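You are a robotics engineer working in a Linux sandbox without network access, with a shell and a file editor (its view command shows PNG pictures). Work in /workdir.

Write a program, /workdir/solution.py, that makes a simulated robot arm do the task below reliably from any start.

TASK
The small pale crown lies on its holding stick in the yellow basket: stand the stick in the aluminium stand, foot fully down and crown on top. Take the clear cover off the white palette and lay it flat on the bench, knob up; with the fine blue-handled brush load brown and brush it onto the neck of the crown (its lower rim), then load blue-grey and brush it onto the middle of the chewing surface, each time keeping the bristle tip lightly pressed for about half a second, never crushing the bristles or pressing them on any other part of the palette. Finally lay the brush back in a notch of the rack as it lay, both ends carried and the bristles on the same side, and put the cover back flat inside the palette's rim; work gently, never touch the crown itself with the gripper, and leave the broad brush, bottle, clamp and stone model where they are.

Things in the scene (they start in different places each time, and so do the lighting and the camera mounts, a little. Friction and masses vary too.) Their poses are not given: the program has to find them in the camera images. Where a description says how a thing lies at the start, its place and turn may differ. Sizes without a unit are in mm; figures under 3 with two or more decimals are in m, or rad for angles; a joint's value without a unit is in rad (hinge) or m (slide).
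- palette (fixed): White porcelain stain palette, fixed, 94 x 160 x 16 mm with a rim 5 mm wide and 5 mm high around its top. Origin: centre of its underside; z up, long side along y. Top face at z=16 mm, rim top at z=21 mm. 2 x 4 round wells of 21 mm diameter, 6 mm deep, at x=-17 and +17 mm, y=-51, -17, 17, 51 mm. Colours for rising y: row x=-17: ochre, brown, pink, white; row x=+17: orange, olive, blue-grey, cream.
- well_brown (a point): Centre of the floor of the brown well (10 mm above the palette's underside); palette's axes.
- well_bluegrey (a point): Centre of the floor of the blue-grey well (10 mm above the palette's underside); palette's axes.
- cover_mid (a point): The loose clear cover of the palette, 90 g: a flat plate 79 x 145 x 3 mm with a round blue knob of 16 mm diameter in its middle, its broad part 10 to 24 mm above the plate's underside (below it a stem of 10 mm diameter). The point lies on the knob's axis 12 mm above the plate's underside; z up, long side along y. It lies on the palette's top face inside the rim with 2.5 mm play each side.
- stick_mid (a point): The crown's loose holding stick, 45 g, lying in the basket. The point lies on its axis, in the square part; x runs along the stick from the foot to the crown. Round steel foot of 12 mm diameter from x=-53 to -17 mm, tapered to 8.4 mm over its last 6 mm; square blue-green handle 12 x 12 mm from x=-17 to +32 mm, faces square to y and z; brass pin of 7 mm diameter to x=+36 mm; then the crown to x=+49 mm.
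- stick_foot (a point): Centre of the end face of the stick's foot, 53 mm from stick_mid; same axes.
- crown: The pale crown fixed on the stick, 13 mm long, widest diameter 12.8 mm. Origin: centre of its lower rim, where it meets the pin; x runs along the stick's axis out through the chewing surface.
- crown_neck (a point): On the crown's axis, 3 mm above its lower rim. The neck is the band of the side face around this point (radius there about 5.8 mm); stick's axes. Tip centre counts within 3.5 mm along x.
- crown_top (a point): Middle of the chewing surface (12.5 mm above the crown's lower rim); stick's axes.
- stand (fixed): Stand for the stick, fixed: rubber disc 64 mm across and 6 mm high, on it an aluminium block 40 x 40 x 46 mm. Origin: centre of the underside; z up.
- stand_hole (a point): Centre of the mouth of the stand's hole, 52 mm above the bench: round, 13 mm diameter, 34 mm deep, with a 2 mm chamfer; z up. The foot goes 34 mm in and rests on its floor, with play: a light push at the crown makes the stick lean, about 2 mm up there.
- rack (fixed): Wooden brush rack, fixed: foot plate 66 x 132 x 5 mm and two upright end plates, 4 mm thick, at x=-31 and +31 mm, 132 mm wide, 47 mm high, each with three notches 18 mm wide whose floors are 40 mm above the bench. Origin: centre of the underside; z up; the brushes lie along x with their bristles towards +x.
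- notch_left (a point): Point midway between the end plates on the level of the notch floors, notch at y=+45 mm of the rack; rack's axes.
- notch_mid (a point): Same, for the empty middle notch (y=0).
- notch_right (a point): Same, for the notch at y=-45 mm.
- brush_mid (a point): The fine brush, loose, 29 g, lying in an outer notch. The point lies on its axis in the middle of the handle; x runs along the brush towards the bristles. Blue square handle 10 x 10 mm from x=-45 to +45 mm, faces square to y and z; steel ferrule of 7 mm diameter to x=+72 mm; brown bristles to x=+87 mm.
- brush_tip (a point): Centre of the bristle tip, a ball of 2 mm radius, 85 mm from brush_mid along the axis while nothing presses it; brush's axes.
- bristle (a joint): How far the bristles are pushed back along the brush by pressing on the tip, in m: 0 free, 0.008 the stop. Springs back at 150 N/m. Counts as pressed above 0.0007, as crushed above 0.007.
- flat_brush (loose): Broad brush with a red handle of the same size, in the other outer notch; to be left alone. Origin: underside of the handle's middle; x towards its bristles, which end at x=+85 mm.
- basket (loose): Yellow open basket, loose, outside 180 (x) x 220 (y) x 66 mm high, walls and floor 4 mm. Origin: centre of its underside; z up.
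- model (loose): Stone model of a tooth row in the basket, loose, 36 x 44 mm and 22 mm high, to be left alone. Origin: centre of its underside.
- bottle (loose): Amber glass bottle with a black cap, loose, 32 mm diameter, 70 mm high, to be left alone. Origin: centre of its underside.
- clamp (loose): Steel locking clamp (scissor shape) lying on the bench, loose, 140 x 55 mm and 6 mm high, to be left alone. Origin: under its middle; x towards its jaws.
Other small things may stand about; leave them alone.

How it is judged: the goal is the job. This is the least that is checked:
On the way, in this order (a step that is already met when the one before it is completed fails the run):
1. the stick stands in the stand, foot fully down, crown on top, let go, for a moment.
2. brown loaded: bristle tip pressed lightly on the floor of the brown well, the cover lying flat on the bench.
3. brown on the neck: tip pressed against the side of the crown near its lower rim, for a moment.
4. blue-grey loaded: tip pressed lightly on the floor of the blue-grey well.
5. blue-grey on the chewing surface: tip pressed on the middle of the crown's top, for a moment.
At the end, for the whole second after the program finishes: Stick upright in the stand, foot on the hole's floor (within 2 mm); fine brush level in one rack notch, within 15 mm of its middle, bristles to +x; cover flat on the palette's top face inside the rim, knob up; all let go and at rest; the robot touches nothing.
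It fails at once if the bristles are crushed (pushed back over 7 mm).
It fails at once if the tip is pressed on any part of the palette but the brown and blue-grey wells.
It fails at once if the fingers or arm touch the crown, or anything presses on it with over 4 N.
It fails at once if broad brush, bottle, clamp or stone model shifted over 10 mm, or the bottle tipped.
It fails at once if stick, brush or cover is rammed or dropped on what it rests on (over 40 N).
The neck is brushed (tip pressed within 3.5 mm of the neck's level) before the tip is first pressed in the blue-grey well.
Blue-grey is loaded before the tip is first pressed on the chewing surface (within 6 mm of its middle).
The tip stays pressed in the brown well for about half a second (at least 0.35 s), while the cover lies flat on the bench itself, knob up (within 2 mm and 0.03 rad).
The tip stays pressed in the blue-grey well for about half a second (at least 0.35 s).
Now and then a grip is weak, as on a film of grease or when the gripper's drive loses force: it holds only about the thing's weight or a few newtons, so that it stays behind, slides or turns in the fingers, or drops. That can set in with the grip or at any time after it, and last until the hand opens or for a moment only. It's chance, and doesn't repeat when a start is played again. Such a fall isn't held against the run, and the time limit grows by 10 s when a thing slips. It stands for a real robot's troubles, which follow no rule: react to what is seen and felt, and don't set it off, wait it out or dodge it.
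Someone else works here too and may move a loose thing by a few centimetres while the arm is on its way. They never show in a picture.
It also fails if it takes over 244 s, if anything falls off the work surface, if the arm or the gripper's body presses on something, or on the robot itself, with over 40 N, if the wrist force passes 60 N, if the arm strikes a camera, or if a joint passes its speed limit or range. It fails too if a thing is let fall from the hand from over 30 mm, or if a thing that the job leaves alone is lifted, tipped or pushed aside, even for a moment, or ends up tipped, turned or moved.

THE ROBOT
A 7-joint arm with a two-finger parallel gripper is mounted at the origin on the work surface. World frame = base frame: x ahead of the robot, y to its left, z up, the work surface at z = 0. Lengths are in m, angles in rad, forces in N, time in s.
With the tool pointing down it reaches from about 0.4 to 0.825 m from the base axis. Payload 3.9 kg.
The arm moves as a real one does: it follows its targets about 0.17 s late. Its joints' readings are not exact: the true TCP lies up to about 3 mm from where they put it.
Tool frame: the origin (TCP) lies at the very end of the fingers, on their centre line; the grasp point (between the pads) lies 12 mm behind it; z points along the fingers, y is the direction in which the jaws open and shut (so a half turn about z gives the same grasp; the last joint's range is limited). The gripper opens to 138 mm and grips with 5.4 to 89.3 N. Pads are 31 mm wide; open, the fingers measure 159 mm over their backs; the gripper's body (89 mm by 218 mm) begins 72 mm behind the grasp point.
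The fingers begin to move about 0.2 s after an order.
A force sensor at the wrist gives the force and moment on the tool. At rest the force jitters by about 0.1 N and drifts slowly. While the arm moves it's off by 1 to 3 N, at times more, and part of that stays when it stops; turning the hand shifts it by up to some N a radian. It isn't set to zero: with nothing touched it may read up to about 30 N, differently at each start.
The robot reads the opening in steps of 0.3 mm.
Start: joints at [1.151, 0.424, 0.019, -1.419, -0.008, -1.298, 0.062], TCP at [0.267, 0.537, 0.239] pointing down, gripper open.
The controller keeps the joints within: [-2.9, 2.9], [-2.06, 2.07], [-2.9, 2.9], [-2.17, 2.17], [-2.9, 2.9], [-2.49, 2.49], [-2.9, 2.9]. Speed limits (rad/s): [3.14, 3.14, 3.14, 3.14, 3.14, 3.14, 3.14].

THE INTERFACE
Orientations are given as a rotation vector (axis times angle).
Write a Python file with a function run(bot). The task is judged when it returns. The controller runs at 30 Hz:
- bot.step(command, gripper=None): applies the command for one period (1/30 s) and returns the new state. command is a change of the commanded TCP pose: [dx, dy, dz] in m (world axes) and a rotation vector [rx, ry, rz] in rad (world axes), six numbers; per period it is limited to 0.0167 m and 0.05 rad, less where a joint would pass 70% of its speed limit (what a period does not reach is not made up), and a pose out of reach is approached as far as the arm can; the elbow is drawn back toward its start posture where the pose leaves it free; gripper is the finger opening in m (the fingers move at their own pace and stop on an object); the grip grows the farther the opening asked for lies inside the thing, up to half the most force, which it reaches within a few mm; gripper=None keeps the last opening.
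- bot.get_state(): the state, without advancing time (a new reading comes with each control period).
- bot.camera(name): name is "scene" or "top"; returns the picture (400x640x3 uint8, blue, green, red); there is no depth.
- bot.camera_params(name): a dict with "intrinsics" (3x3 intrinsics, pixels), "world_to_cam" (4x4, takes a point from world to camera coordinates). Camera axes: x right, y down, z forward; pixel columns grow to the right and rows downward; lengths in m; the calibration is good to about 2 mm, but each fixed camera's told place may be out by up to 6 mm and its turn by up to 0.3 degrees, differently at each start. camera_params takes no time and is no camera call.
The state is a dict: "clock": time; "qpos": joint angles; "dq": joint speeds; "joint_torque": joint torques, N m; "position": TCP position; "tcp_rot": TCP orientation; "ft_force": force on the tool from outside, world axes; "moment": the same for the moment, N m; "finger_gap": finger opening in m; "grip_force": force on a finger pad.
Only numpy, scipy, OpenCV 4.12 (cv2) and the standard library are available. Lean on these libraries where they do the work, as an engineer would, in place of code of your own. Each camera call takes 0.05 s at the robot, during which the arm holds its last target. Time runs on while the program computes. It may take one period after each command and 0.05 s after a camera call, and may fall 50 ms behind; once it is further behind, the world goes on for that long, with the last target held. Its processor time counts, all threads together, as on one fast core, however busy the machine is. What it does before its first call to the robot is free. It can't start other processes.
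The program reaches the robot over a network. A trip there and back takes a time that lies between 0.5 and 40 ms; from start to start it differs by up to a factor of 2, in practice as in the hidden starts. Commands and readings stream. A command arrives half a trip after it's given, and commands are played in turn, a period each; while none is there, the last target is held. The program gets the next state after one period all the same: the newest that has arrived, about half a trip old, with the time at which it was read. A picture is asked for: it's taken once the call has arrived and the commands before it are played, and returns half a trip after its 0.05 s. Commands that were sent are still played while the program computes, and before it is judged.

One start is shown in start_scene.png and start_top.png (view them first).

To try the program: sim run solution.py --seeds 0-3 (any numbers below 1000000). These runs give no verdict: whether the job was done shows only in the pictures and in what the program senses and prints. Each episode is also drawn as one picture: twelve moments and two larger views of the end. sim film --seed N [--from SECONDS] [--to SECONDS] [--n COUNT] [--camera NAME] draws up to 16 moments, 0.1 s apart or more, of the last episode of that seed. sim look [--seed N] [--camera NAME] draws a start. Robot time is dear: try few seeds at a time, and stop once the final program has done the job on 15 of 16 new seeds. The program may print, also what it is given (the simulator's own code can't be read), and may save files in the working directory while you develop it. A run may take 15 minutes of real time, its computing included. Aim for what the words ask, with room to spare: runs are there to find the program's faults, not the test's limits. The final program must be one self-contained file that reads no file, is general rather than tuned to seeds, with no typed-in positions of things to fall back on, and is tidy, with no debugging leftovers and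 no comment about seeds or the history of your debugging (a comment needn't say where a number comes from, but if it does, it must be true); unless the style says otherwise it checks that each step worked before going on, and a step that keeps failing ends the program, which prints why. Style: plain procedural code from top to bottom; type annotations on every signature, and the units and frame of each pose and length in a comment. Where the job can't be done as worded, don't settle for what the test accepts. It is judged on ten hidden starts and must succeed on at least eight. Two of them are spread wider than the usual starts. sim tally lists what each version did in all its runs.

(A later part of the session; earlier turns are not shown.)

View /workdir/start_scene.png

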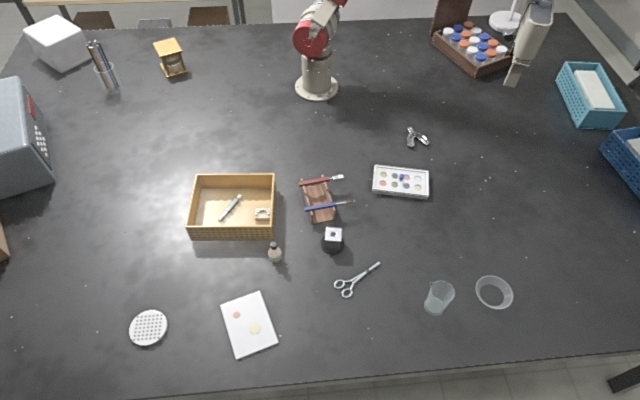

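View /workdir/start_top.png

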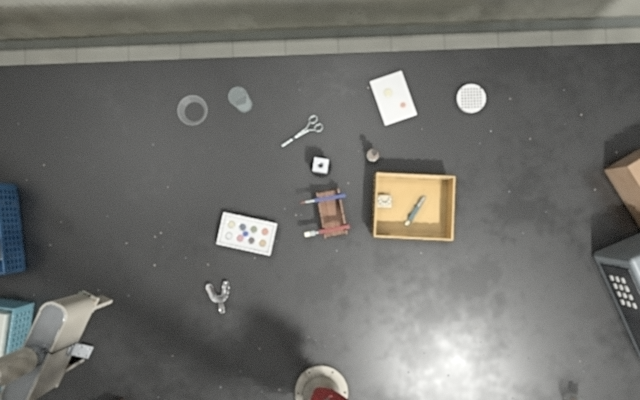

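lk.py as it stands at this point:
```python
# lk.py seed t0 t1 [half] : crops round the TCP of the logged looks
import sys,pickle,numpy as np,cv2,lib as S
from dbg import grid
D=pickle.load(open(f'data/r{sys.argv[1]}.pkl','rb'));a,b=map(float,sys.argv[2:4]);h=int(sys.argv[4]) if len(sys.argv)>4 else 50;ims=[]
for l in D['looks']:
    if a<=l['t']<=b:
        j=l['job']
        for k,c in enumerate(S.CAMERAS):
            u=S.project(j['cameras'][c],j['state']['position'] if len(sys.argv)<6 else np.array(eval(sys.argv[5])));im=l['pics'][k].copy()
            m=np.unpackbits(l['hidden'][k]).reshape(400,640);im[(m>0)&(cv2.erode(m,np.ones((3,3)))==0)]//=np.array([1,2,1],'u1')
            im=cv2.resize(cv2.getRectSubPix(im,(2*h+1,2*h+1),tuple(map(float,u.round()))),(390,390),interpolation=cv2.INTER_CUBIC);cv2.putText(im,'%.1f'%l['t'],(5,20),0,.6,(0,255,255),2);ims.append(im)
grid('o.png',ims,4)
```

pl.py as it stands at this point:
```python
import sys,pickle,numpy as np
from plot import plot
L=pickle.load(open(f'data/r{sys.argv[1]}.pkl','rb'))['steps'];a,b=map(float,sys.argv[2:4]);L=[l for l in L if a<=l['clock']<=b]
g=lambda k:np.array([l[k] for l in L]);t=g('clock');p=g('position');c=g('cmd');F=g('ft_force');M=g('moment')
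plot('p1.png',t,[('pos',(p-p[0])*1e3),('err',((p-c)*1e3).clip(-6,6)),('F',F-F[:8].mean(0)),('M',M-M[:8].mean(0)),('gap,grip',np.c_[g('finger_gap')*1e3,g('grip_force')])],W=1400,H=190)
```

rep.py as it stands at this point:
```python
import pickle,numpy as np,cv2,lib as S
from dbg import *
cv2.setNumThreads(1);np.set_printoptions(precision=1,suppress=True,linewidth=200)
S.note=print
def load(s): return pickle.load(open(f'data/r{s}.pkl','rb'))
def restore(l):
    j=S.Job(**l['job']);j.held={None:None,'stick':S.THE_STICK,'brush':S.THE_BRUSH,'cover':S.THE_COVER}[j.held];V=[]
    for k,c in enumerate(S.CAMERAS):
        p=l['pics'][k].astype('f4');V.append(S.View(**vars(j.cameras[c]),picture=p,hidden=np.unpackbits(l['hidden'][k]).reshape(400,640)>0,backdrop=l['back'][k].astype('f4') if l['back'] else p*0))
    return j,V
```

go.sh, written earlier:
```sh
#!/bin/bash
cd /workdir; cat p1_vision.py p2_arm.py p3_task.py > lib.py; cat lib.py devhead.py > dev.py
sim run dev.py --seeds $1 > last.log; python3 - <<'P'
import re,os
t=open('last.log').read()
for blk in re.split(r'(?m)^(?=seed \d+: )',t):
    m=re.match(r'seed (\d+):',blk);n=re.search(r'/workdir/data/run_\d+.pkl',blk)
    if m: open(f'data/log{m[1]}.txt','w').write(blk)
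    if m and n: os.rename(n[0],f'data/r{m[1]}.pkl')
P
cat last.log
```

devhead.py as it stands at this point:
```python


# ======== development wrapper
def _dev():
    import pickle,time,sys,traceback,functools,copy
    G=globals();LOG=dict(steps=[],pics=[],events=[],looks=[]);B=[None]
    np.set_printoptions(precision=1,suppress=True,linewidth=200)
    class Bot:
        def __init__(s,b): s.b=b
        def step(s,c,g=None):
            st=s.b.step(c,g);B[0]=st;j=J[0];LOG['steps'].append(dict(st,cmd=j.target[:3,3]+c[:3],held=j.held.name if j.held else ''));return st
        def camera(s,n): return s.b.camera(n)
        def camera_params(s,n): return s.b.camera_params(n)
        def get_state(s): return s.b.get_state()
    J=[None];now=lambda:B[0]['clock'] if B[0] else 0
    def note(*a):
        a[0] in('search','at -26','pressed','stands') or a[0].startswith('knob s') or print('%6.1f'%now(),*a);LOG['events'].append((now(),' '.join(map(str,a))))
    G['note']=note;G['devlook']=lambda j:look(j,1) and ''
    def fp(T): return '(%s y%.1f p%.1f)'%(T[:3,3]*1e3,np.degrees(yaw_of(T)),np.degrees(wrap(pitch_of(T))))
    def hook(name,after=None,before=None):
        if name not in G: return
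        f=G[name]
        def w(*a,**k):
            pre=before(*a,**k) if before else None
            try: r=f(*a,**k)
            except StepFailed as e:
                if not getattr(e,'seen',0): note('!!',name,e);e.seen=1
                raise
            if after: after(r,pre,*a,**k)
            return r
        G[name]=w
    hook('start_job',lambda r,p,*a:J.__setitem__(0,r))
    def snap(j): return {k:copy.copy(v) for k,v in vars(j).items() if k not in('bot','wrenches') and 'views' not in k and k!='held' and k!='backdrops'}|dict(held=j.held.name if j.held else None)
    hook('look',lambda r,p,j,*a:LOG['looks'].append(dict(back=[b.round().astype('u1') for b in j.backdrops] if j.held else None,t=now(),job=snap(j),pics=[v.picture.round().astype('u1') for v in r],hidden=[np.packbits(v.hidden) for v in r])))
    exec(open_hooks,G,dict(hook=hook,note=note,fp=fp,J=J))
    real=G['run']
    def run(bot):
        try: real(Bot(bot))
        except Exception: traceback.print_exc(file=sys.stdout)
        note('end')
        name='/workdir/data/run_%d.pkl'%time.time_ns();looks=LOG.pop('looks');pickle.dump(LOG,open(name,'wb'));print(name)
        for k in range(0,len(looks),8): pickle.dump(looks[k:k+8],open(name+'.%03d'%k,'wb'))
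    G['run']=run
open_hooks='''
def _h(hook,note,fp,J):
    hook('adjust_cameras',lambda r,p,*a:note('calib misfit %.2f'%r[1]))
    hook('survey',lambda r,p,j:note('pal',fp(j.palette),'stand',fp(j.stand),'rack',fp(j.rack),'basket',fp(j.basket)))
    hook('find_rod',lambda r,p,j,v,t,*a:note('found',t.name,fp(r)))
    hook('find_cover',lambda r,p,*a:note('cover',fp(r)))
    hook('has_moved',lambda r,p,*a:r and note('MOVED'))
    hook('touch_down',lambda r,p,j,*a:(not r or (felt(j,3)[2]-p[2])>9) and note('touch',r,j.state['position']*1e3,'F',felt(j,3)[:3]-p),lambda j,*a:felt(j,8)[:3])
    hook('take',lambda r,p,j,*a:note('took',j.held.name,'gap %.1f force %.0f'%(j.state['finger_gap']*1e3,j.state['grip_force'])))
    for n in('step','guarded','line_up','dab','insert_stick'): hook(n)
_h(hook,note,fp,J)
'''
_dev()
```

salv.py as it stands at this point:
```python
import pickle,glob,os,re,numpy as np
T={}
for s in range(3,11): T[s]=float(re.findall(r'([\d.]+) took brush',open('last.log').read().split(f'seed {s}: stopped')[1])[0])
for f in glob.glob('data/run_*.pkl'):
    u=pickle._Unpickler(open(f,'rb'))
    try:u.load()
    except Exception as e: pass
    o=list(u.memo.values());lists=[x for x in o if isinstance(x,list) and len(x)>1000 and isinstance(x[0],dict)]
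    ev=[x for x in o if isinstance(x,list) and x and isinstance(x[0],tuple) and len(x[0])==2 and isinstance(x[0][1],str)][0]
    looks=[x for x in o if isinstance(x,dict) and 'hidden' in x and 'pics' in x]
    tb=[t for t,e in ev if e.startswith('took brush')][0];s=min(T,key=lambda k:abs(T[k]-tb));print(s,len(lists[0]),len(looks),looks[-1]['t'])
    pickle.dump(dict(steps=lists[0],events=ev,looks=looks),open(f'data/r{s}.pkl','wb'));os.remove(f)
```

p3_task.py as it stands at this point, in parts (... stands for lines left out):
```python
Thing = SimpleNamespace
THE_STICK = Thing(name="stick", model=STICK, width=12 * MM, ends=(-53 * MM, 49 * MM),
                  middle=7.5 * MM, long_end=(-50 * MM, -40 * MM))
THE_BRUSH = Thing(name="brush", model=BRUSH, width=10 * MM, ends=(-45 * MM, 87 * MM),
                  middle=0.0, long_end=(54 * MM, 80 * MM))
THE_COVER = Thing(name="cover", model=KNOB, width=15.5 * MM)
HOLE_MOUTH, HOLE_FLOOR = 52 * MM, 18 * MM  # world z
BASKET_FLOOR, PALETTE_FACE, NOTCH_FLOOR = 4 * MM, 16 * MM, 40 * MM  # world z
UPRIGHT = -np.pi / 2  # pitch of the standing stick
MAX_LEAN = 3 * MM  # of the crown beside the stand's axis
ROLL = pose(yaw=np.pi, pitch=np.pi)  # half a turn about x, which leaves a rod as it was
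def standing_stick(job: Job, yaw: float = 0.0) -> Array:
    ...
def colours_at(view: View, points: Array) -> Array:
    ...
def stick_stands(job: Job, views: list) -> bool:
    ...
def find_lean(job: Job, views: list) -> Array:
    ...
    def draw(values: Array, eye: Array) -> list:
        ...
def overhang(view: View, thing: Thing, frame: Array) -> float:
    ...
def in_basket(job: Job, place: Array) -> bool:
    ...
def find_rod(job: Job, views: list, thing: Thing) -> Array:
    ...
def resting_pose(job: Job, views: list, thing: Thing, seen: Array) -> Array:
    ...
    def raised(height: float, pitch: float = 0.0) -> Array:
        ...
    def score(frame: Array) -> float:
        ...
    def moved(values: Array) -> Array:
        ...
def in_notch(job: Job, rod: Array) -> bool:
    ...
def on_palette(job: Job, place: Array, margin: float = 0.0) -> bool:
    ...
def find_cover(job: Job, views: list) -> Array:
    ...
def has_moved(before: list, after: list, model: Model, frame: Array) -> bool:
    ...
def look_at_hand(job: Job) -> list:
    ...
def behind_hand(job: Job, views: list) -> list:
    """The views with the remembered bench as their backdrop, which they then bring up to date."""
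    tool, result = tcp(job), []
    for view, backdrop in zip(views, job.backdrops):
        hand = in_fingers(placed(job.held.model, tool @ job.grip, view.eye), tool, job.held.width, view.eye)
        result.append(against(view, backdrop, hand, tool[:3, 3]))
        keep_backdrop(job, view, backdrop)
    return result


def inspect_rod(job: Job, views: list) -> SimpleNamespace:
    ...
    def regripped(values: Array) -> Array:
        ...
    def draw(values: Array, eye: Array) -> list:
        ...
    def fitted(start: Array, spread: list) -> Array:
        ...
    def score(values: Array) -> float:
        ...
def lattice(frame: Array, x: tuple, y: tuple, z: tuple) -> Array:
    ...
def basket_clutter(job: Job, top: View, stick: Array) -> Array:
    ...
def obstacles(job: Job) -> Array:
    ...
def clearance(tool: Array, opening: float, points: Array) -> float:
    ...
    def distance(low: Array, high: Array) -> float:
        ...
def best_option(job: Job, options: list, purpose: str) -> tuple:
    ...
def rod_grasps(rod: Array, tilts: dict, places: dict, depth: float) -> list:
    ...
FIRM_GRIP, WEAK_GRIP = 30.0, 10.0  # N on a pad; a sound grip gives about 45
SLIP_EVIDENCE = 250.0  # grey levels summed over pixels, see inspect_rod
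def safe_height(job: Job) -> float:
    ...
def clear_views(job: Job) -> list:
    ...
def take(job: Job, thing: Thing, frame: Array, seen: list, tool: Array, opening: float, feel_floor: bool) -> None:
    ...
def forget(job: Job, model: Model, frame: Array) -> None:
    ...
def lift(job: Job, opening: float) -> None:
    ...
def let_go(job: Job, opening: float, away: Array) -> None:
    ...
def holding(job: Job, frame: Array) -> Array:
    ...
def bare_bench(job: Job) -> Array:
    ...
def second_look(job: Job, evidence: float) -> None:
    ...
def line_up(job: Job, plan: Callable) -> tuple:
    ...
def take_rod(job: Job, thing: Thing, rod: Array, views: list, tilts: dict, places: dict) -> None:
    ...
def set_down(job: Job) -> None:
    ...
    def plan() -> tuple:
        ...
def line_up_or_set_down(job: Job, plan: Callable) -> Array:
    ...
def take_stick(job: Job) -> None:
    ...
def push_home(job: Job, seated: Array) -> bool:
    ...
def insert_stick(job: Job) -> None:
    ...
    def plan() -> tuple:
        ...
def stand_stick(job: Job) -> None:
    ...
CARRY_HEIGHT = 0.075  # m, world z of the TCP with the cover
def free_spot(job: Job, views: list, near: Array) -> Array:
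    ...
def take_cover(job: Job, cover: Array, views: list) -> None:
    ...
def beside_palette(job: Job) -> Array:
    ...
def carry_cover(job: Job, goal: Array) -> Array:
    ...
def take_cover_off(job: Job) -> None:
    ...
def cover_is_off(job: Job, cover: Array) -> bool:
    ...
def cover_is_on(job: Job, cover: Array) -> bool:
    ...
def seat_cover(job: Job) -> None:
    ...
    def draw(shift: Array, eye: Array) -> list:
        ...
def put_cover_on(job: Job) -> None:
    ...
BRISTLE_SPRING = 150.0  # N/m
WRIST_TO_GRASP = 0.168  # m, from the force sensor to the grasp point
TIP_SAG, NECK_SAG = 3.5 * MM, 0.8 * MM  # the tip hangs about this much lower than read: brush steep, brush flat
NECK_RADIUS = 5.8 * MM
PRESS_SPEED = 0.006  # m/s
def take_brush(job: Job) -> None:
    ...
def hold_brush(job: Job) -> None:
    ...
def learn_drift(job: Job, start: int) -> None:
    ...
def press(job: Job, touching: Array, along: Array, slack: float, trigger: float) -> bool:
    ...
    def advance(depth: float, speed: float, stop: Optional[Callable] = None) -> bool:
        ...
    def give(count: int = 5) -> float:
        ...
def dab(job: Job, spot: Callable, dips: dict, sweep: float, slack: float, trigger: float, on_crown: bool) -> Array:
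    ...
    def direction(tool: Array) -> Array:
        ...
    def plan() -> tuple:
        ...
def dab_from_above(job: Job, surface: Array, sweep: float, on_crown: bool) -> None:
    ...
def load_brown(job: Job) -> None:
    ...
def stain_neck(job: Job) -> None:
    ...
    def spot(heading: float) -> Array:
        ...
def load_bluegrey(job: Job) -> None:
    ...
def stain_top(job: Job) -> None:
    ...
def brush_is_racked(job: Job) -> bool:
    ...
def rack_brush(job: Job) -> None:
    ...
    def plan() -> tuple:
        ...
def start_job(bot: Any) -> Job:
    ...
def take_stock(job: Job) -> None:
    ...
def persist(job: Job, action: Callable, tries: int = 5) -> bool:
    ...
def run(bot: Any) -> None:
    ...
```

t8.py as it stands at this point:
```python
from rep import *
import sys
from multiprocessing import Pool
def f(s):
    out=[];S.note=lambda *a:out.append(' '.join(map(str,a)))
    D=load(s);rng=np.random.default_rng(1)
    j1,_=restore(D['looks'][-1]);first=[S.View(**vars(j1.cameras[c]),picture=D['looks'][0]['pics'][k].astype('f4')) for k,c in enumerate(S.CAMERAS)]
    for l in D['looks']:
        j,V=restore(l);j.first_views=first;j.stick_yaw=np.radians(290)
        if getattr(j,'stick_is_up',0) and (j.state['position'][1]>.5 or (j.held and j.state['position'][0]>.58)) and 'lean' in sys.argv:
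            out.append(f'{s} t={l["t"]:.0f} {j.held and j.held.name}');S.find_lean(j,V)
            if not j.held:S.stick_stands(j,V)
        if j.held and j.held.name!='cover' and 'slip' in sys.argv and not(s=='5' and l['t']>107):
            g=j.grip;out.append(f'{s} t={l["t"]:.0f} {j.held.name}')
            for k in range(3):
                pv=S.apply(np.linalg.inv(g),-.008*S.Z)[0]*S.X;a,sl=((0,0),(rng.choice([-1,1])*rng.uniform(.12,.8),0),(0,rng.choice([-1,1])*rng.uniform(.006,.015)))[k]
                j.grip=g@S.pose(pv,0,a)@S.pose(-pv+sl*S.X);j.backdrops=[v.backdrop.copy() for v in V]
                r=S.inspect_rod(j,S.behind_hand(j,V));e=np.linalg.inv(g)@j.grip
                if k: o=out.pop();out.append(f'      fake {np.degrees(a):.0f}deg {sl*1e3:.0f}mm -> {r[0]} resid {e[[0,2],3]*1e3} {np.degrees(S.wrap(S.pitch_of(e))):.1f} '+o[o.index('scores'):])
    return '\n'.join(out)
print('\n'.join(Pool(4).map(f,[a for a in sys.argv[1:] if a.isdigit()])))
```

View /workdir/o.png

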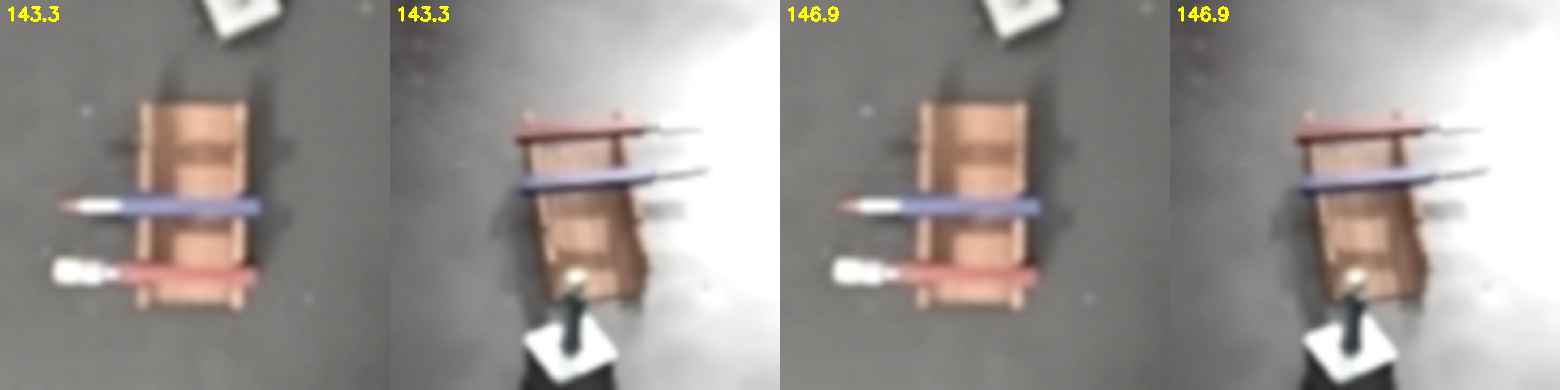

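```bash
cd /workdir && python3 - <<'P'
s=open('devhead.py').read()
s=s.replace('''            st=s.b.step(c,g);''','''            j=J[0]
            if FAULT and j.held and j.held.name==FAULT[0] and not T0: T0.append(now())
            if T0 and FAULT[1]<now()-T0[0]<FAULT[1]+FAULT[2] and j.held:
                g=j.held.width+FAULT[3]
                if len(T0)==1: T0.append(0);note('FAULT',FAULT,j.state['position']*1e3)
            st=s.b.step(c,g);''').replace("B=[None]","B=[None];T0=[]")
open('devhead.py','w').write(s)
g=open('go.sh').read()
g=g.replace('cat p1_vision.py p2_arm.py p3_task.py > lib.py; cat lib.py devhead.py > dev.py','cat p1_vision.py p2_arm.py p3_task.py > lib.py; (cat p1_vision.py p2_arm.py p3_task.py; echo "FAULT=${2:-None}"; cat devhead.py) > dev_$1.py')
g=g.replace("sim run dev.py --seeds $1 > last.log; python3 - <<'P'","sim run dev_$1.py --seeds $1 > last_$1.log; rm dev_$1.py; python3 - last_$1.log <<'P'").replace("import re,os","import re,os,sys").replace("open('last.log')","open(sys.argv[1])").replace("cat last.log","mv last_$1.log data/; grep -v -e drawn -e printed -e ' pal ' -e workdir -e 'touch False' data/last_$1.log | cut -c1-200")
open('go.sh','w').write(g)
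P
(./go.sh 11 "('stick',3.0,0.6,0.008)" > a.txt; ./go.sh 12 "('stick',5.0,0.6,0.008)" > b.txt;  ./go.sh 13 "('brush',4.0,0.6,0.008)" > c.txt; ./go.sh 14 "('cover',2.0,0.6,0.008)" > d.txt) 2>&1; cat a.txt b.txt c.txt d.txt | grep -v "inspect.*[0-9] $"
```

```text
seed 11: ran (84.18 s, 7.11 s of it while the program computed)
  peaks (forces smoothed over 0.04 s; joint_speed as a share of its limit): {'wrist_N': 13.43, 'joint_speed': 0.24}
      12.9 calib misfit 0.15
      12.9 found brush ([476.9 -36.9  45. ] y96.6 p0.0)
      12.9 found stick ([ 498.3 -389.4   10. ] y126.1 p0.0)
      19.2 likeness 0.00 of 0
      24.2 took stick gap 11.8 force 45
      26.0 FAULT ('stick', 3.0, 0.6, 0.008) [ 509.1 -353.4  174.8]
      27.0 !! step the stick slipped out of the fingers
    stand_stick: the stick slipped out of the fingers; trying again
      30.8 found stick ([ 503.7 -370.2   10. ] y153.9 p0.0)
      30.8 take the stick cost 0.5 yaw 154 tilt -11 open 36 clear 11 margin 0.35
      41.3 touch True [ 501.1 -369.     7.6] F [-2.   1.7  9.4]
      43.9 inspect firm [ 0.4 -0.6 -0.7 -0.6 -2.1 -2.7] loose [-2.1 -1.1  0.  -1.  -9.1 30.1] gain 1391 DIFFERS
      43.9 took stick gap 11.8 force 45
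      55.5 !! insert_stick the stick did not go down the hole
    stand_stick: the stick did not go down the hole; trying again
      64.8 !! insert_stick the stick did not go down the hole
    stand_stick: the stick did not go down the hole; trying again
      74.4 !! insert_stick the stick did not go down the hole
    stand_stick: the stick did not go down the hole; trying again
      82.9 !! insert_stick the stick did not go down the hole
    stand_stick: the stick did not go down the hole; giving up
      82.9 end
1 run
seed 12: ran (184.52 s, 12.98 s of it while the program computed)
  peaks (forces smoothed over 0.04 s; joint_speed as a share of its limit): {'wrist_N': 9.02, 'joint_speed': 0.54}
      12.7 calib misfit 0.14
      12.7 found brush ([470.3   6.2  45. ] y88.9 p0.0)
      12.7 found stick ([ 465.  -252.5   10. ] y-135.9 p0.0)
      12.7 take the stick cost 0.4 yaw -136 tilt -11 open 36 clear 11 margin 0.27
      22.5 inspect firm [-1.3 -0.8 -0.7 -0.3 -0.4  2.5] loose [  -2.1   -1.    -1.1   -1.3   -2.  -793.9] gain 274 DIFFERS
      25.8 !! take the stick did not come along firmly
    stand_stick: the stick did not come along firmly; trying again
      30.3 found stick ([ 464.4 -253.    10. ] y-135.6 p0.0)
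      30.3 take the stick cost 0.4 yaw -136 tilt -11 open 36 clear 11 margin 0.27
      39.3 likeness 0.85 of 526
      43.7 took stick gap 11.8 force 45
      55.3 inserted at [ 0.2 -0.3  3.9]
      61.5 cover ([478.  319.1  16. ] y-11.2 p0.0)
      70.4 took cover gap 15.0 force 45
      76.2 bench level 0.3 [620.1 279.9   0.3] yaw -11.2
      82.1 cover ([621.1 279.4   0. ] y-11.6 p0.0)
      82.1 found brush ([470.2   6.2  45. ] y88.9 p0.0)
      93.1 took brush gap 9.8 force 45
     105.7 dab True now 0.9 give 4.1 lever [31.  15.8 39.4]
     111.9 lean [-0.9  0.   2.2]
     120.0 dab True now 3.0 give 4.4 lever [ 34.6 -26.7  22.9]
     132.9 dab True now 0.7 give 4.1 lever [25.4 13.2 32.8]
     137.2 lean [-0.1  2.1  3.2]
     144.5 dab True now 2.1 give 3.3 lever [24.5 13.2 32.3]
     153.4 brush short [-0.  -0.2 -0.1]
     159.8 found brush ([471.6   8.   45. ] y88.7 p0.0)
     159.8 cover ([621.1 279.4   0. ] y-11.6 p0.0)
     170.4 took cover gap 15.0 force 45
     173.3 cover hand err [-0.2 -0.4  0. ]
     176.9 cover short [ 0.  -0.1 -0.1]
     183.0 cover ([476.7 319.5  16. ] y-11.2 p0.0)
    Done.
     183.0 end
1 run
seed 13: ran (239.64 s, 20.27 s of it while the program computed)
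  peaks (forces smoothed over 0.04 s; joint_speed as a share of its limit): {'wrist_N': 8.16, 'joint_speed': 0.47}
      12.9 calib misfit 0.10
      12.9 found brush ([527.8 -66.9  45. ] y88.6 p0.0)
      12.9 found stick ([ 484.4 -384.8   10. ] y-148.8 p0.0)
      12.9 take the stick cost 0.5 yaw -149 tilt -11 open 36 clear 11 margin 0.51
      23.3 took stick gap 11.8 force 45
      35.3 inserted at [0.3 1.6 3. ]
      41.4 cover ([505.8 217.9  16. ] y-8.3 p0.0)
      50.2 took cover gap 15.0 force 45
      56.0 bench level 0.5 [660.1 259.9   0.5] yaw -8.3
      62.0 cover ([658.  260.4   0. ] y-9.1 p0.0)
      62.0 found brush ([527.7 -67.2  45. ] y89.1 p0.0)
      72.9 took brush gap 9.8 force 45
      75.6 FAULT ('brush', 4.0, 0.6, 0.008) [482.  143.9 225.3]
      76.6 !! step the brush slipped out of the fingers
    load_brown: the brush slipped out of the fingers; trying again
      80.8 resting True [472.7 100.2  29.1] pitch -14 scores 13770 18595
      80.8 found brush ([472.7 100.2  28.1] y54.3 p-13.6)
      80.8 take the brush cost 1.3 yaw -126 tilt -14 open 36 clear 36 margin 0.09
      87.6 likeness 0.00 of 0
      92.0 inspect firm [ 1.4 -1.9 -1.7 -1.7 -1.9  3.2] loose [ -0.2  -1.7  -2.2   1.7  -7.5 256.8] gain 2864 DIFFERS
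      95.4 !! take the brush did not come along firmly
    load_brown: the brush did not come along firmly; trying again
      98.7 resting True [476.2  98.9  28.4] pitch -13 scores 15619 19898
      98.7 found brush ([476.2  98.9  27.4] y54.4 p-12.7)
      98.7 take the brush cost 1.3 yaw -126 tilt -13 open 36 clear 34 margin 0.10
     106.0 likeness 0.00 of 0
     109.9 took brush gap 10.1 force 42
     109.9 lay the brush in the rack cost 0.8 yaw -92 tilt 0 open 26 clear 20 margin 0.32
     114.6 inspect firm [ 1.1  0.3 -0.4  0.5 -0.2  4.4] loose [  1.2   0.2  -0.5   4.7  -8.9 -32.3] gain 905 DIFFERS
     118.5 inspect firm [-2.4  3.7 -2.5 -0.4 -3.9 -1.7] loose [ -2.4   3.9  -1.9  -1.9  -6.8 108. ] gain 1881 DIFFERS
     118.5 second look 1880.9992698886563
     118.5 lay the brush in the rack cost 0.8 yaw -92 tilt -6 open 26 clear 12 margin 0.34
     126.3 brush short [0.3 0.2 9.7]
     131.9 found brush ([528.8 -73.3  45. ] y87.5 p0.0)
     131.9 found brush ([528.8 -73.3  45. ] y87.5 p0.0)
     145.0 took brush gap 9.8 force 45
     157.6 dab True now 3.2 give 4.2 lever [  3.   14.  -22.7]
     163.7 lean [-0.7  0.6  3.2]
     172.1 dab True now 5.8 give 3.9 lever [-2.2 23.7  8.8]
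     185.3 dab True now 3.0 give 4.3 lever [ -1.   15.6 -18. ]
     189.3 lean [1.2 2.3 6.3]
     198.2 dab True now 4.2 give 3.5 lever [ -1.   13.5 -17.2]
     207.9 brush short [ 0.  -0.1 -0.1]
     214.3 found brush ([528.7 -65.   45. ] y87.7 p0.0)
     214.3 cover ([658.  260.4   0. ] y-9.1 p0.0)
     225.7 took cover gap 15.0 force 45
     228.6 cover hand err [0.1 0.2 0. ]
     232.2 cover short [ 0.  -0.1 -0.1]
     238.1 cover ([506.2 215.3  16. ] y-8.3 p0.0)
    Done.
     238.1 end
1 run
seed 14: ran (161.29 s, 10.32 s of it while the program computed)
  peaks (forces smoothed over 0.04 s; joint_speed as a share of its limit): {'wrist_N': 8.03, 'joint_speed': 0.5}
      13.1 calib misfit 0.10
      13.1 found brush ([519.9 -34.8  45. ] y89.3 p0.0)
      13.1 found stick ([ 431.6 -380.1   10. ] y-136.3 p0.0)
      21.7 regrip 0.012098999999999999 2.705758656818489
      24.5 inspect firm [-2.2 -1.8  0.  -1.9 -0.9  0.8] loose [ -2.7  -2.    2.1  -3.7  -7.3 117.3] gain 473 DIFFERS
      24.5 took stick gap 11.8 force 45
      35.0 inserted at [0.2 0.1 5.1]
      41.1 cover ([475.5 307.2  16. ] y12.5 p0.0)
      50.0 took cover gap 15.0 force 45
      51.5 FAULT ('cover', 2.0, 0.6, 0.008) [491.5 347.5  79.1]
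      52.4 !! step the cover slipped out of the fingers
    take_cover_off: the cover slipped out of the fingers; trying again
      56.1 cover ([569.6 341.7   0. ] y12.7 p0.0)
      56.1 found brush ([519.9 -34.9  45. ] y89.4 p0.0)
      66.3 regrip 0.00981 5.981058329343796
      69.1 took brush gap 9.8 force 45
      82.0 dab True now 1.5 give 4.1 lever [17.8  9.5  4.1]
      87.8 lean [-0.3 -0.3  3.9]
      96.5 dab True now 4.0 give 4.9 lever [14.4  0.9  8. ]
     109.2 dab True now 1.3 give 4.1 lever [13.4  8.   2.5]
     113.7 lean [-0.5  2.8  4.9]
     121.0 dab True now 2.9 give 3.9 lever [13.2  7.4  2.2]
     130.4 brush short [ 0.  -0.1 -0.2]
     136.7 found brush ([520.4 -32.9  45. ] y90.2 p0.0)
     136.7 cover ([569.6 341.7   0. ] y12.7 p0.0)
     147.6 took cover gap 15.0 force 45
     150.3 cover hand err [-0.4 -1.   0. ]
     153.8 cover short [ 0.  -0.1 -0.4]
     159.9 cover ([473.4 306.   16. ] y12.5 p0.0)
    Done.
     159.9 end
1 run
```

```bash
cd /workdir && grep inspect data/log11.txt; python3 lk.py 11 30 51 40; python3 pl.py 11 38 66
```

View /workdir/o.png

View /workdir/p1.png

```text
      24.2 inspect firm [ 1.6  0.2 -1.9  0.2 -0.8 -1.4] loose [ 2.2 -0.  -3.   2.4 -3.1 35.5] gain 382 
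      43.9 inspect firm [ 0.4 -0.6 -0.7 -0.6 -2.1 -2.7] loose [-2.1 -1.1  0.  -1.  -9.1 30.1] gain 1391 DIFFERS
      50.1 inspect firm [ -1.3   0.5  -0.4   1.2  -1.7 -11.7] loose [ -1.5   1.   -0.4   1.8  -3.1 -35.8] gain 641 
      58.6 inspect firm [ -1.2   0.7  -0.4   1.8  -2.1 -14.8] loose [ -1.1   0.6  -0.3   2.   -2.8 -38.4] gain 467 
      68.3 inspect firm [ -1.1   0.2  -0.    1.5  -1.7 -12.6] loose [ -1.4   0.9  -0.2   1.9  -3.2 -29.8] gain 1006 
      77.2 inspect firm [ -1.2   0.5  -0.3   1.8  -2.  -12.2] loose [ -0.7   0.8   0.3   1.8  -2.8 -32.6] gain 138
```

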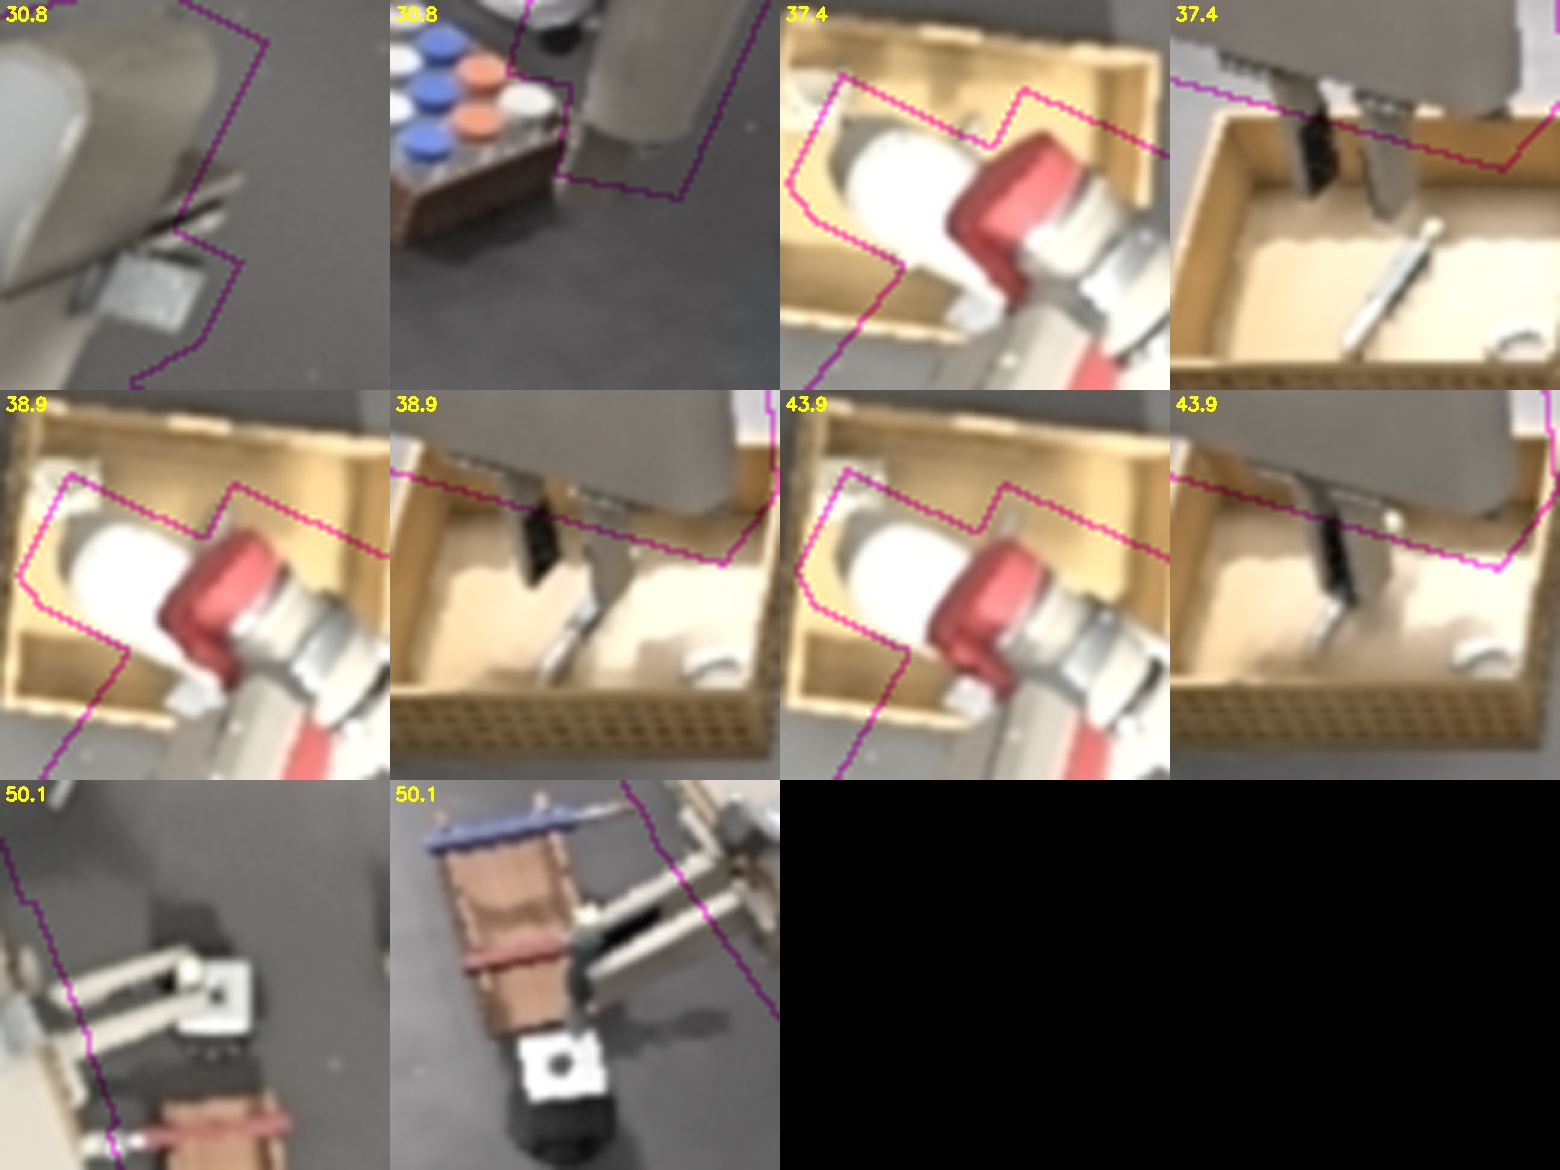

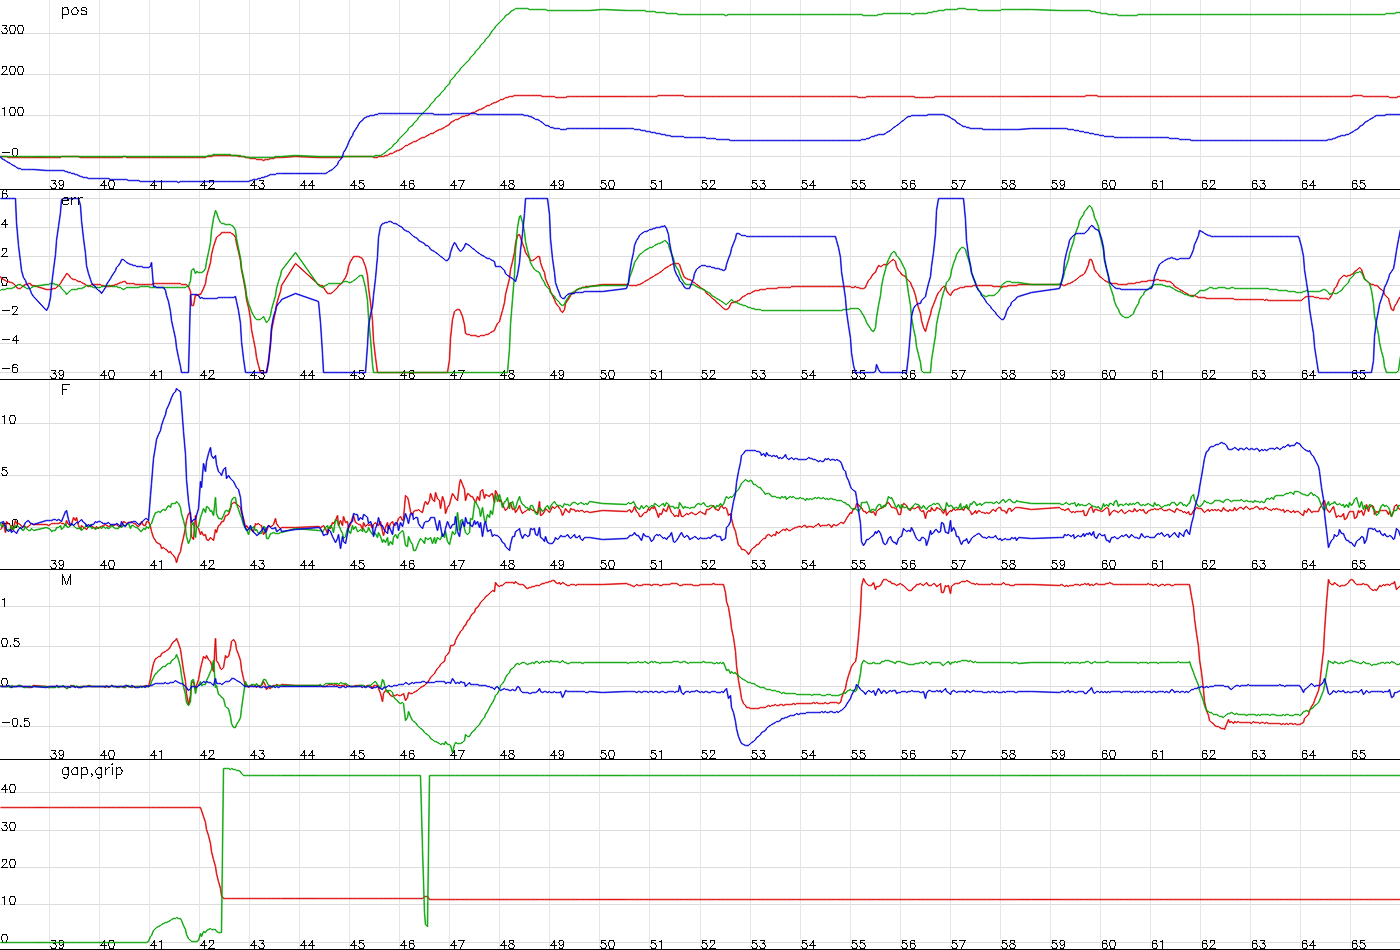

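```bash
cd /workdir && cat > t11.py <<'P'
import pickle,glob,numpy as np,re
for f in sorted(glob.glob('data/r[0-9]*.pkl'),key=lambda f:int(re.findall(r'\d+',f)[0])):
    try: D=pickle.load(open(f,'rb'))
    except Exception as e: print(f,'bad');continue
    L=D['steps'];t=np.array([l['clock'] for l in L]);g=np.array([l['grip_force'] for l in L]);gap=np.array([l['finger_gap'] for l in L])*1e3;h=np.array([l['held'] for l in L])
    w=(h!='')&(g<30);e=np.flatnonzero(np.diff(np.r_[0,w,0]));o=[]
    for a,b in zip(e[::2],e[1::2]): o.append(f'{h[a]} {t[a]:.1f}+{t[b-1]-t[a]:.1f} F{g[a:b].min():.1f} gap {gap[a-3]:.1f}->{gap[min(b+5,len(t)-1)]:.1f}')
    ins=[x for x in D['events'] if x[1].startswith('inserted')]
    st=[x[1] for x in D['events'] if x[1].startswith('inspect') and ins and x[0]<ins[0][0]]
    print(f,o,'\n      ',st[-1][:130] if st else '',ins[0][1] if ins else '')
P
python3 t11.py
```

```text
data/r2.pkl [] 
       inspect firm [-0.7  0.1 -0.2  2.3  0.3  0.1] loose [-0.7  0.  -0.4  2.6  0.5  2.8] drift 0.4 scores 91906 92239  inserted at [0.1 0.8 2. ]
data/r3.pkl [] 
       inspect firm [-0.8  1.  -0.   1.9 -1.1 -2.7] loose [-0.7  1.1  0.1  1.9 -1.3 -9.1] gain 90  inserted at [0.6 0.5 2.6]
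data/r4.pkl [] 
       inspect firm [-2.1  0.8 -1.2 -0.6 -1.3  6.1] loose [-2.1  0.5 -1.3 -0.9 -1.  16. ] gain -380  inserted at [2.1 1.1 5.9]
data/r5.pkl ['cover 47.6+5.5 F20.7 gap 15.0->15.4'] 
       inspect firm [ 0.7 -0.1 -1.6  1.1  0.4  1.6] loose [ 0.7 -0.3 -2.2  1.8  0.9 19.3] gain 61  inserted at [0.8 0.3 4.1]
data/r6.pkl ['stick 25.5+0.1 F4.4 gap 11.8->11.8', 'cover 140.1+6.5 F21.9 gap 15.0->15.4'] 
       inspect firm [-0.4 -0.   0.3  0.5 -1.8  5.8] loose [-0.9  0.6 -0.3  0.7 -2.4 14.6] gain 361  inserted at [0.4 0.1 6. ]
data/r7.pkl [] 
       inspect firm [-1.1  1.1  0.3  2.3 -0.1 -6.1] loose [ -1.    1.    0.1   2.4  -0.5 -22.4] gain 139  inserted at [0.5 0.2 1. ]
data/r8.pkl ['stick 22.4+13.8 F16.3 gap 11.8->11.8', 'cover 149.4+2.9 F29.7 gap 15.0->15.0'] 
       inspect firm [-1.8  0.3 -1.1  1.7 -0.2  0.3] loose [-2.   0.5 -1.2  2.1 -0.2 10.3] gain -246  inserted at [ 0.1 -0.1 -4.7]
data/r9.pkl [] 
       inspect firm [-0.4 -0.2 -0.9  0.6  0.7  5.4] loose [-0.2 -0.5 -1.   1.   1.5 27.3] gain 470  inserted at [1.1 1.2 3.8]
data/r10.pkl ['cover 154.9+6.5 F16.8 gap 15.0->15.4'] 
       inspect firm [-0.1 -0.  -0.8  1.9  0.7  7.7] loose [-0.1 -0.  -0.7  2.4  1.  26.1] gain 393  inserted at [0.9 2.  3.1]
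data/r11.pkl ['stick 26.3+0.7 F0.0 gap 11.8->5.9', 'stick 46.5+0.1 F4.3 gap 11.8->11.4'] 
        
data/r12.pkl [] 
       inspect firm [-1.2 -0.4 -1.8  2.   0.4 -1.4] loose [-1.2 -0.4 -1.9  2.3  0.4 -4.1] gain -41  inserted at [ 0.2 -0.3  3.9]
data/r13.pkl ['brush 75.9+0.7 F0.0 gap 9.8->3.9'] 
       inspect firm [-0.4 -0.5 -0.9  0.9  1.1  6.3] loose [-0.4 -0.8 -1.1  0.7  2.1 35. ] gain 137  inserted at [0.3 1.6 3. ]
data/r14.pkl ['cover 51.8+0.7 F0.0 gap 15.0->9.5'] 
       inspect firm [-0.9 -0.  -0.8 -0.9 -0.4 -6.8] loose [ -1.   -0.   -0.8  -1.1  -0.8 -21.9] gain 187  inserted at [0.2 0.1 5.1]
data/r29.pkl [] 
       inspect firm [-0.6  1.  -0.5  1.7 -0.9 -1.4] loose [-0.8  1.3 -0.6  1.8 -1.4 -6.8] gain 176  inserted at [1.8 0.  1.5]
data/r45.pkl [] 
       inspect firm [-0.4  0.7 -0.7  2.3  0.8  4.9] loose [-0.2  0.5 -0.7  2.8  1.1 12. ] gain -197  inserted at [0.4 0.2 2.7]
data/r68.pkl [] 
       inspect firm [-0.6  0.1 -1.   2.5  0.5 -3.7] loose [ -0.6  -0.2  -1.2   2.7   0.6 -13.4] gain 120  inserted at [0.2 0.2 1.7]
data/r75.pkl [] 
       inspect firm [-1.3 -0.4  0.2  4.1  0.2  1.7] loose [-1.4 -0.3  0.1  4.7 -0.1  2. ] gain -69  inserted at [ 1.2 -0.  -0.2]
```

```bash
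cd /workdir && python3 - <<'P'
s=open('p3_task.py').read()
def rep(a,b):
    global s
    assert s.count(a)==1,a
    s=s.replace(a,b)
rep('''        result.append(against(view, backdrop, hand, tool[:3, 3]))
        keep_backdrop(job, view, backdrop)
''','''        result.append(against(view, backdrop, hand, tool[:3, 3]))
        keep_backdrop(job, view, backdrop)
        if in_basket(job, tool[:3, 3]):
            hide_basket_walls(view, job.basket)
''')
open('p3_task.py','w').write(s)
P
cat p1_vision.py p2_arm.py p3_task.py > lib.py
cat > t12.py <<'P'
from rep import *
from multiprocessing import Pool
def f(s):
    out=[];S.note=lambda *a:0
    D=load(s)
    for l in D['looks']:
        j,V=restore(l)
        if j.held and j.held.name!='cover' and j.state['position'][2]<(.035 if j.held.name=='stick' else .07) and abs((S.tcp(j)@j.grip)[2,0])<.1:
            g=j.grip;o=f'{s} t={l["t"]:.0f} {j.held.name}'
            for a in (0,.33,-.33):
                pv=S.apply(np.linalg.inv(g),-.008*S.Z)[0]*S.X
                j.grip=g@S.pose(pv,0,a)@S.pose(-pv);j.backdrops=[v.backdrop.copy() for v in V]
                r=S.inspect_rod(j,S.behind_hand(j,[S.View(**{**vars(v),'hidden':v.hidden.copy()}) for v in V]));o+=f' | {a}: {-S.wrap(S.pitch_of(np.linalg.inv(j.grip)@r.grip)):.2f} ev {r.evidence:.0f}'
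            out.append(o)
    return '\n'.join(out)
print('\n'.join(Pool(4).map(f,[11,12,13,14,29,45,68,75])))
P
OMP_NUM_THREADS=1 python3 t12.py
```

```text
11 t=24 stick | 0: -0.07 ev 0 | 0.33: 1.04 ev 2157 | -0.33: -0.02 ev 0
11 t=44 stick | 0: -0.06 ev 2193 | 0.33: 0.35 ev 3540 | -0.33: -0.29 ev 1029
12 t=23 stick | 0: 0.76 ev 367 | 0.33: -0.15 ev 699 | -0.33: 0.41 ev 1024
12 t=93 brush | 0: 0.04 ev 0 | 0.33: 0.38 ev 1842 | -0.33: -0.28 ev 2046
13 t=23 stick | 0: -0.08 ev 0 | 0.33: 0.24 ev 959 | -0.33: -0.41 ev 2249
13 t=73 brush | 0: 0.03 ev 0 | 0.33: 0.38 ev 2996 | -0.33: -0.26 ev 2936
14 t=24 stick | 0: -0.08 ev 0 | 0.33: 0.16 ev 830 | -0.33: -0.39 ev 1072
14 t=69 brush | 0: 0.02 ev 0 | 0.33: 0.36 ev 3725 | -0.33: -0.32 ev 4441
29 t=23 stick | 0: -0.10 ev 172 | 0.33: 0.15 ev 455 | -0.33: -0.38 ev 2118
29 t=73 brush | 0: -0.01 ev 0 | 0.33: 0.33 ev 4490 | -0.33: -0.34 ev 5070
29 t=126 brush | 0: 0.12 ev 3213 | 0.33: 0.39 ev 8220 | -0.33: -0.22 ev 6784
29 t=131 brush | 0: -0.01 ev 0 | 0.33: 0.25 ev 4633 | -0.33: -0.35 ev 7641
29 t=153 brush | 0: -0.00 ev 0 | 0.33: 0.30 ev 4239 | -0.33: -0.28 ev 8145
45 t=23 stick | 0: -0.02 ev 0 | 0.33: 0.30 ev 1482 | -0.33: -0.35 ev 1488
45 t=74 brush | 0: 0.01 ev 0 | 0.33: 0.34 ev 4663 | -0.33: -0.30 ev 2477
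68 t=22 stick | 0: -0.03 ev 0 | 0.33: -0.19 ev 386 | -0.33: 0.66 ev 1944
68 t=74 brush | 0: 0.01 ev 0 | 0.33: 0.37 ev 862 | -0.33: -0.28 ev 1169
75 t=23 stick | 0: -0.08 ev 855 | 0.33: 0.18 ev 489 | -0.33: 0.02 ev 0
75 t=74 brush | 0: 0.01 ev 0 | 0.33: 0.37 ev 4314 | -0.33: -0.31 ev 2925
```

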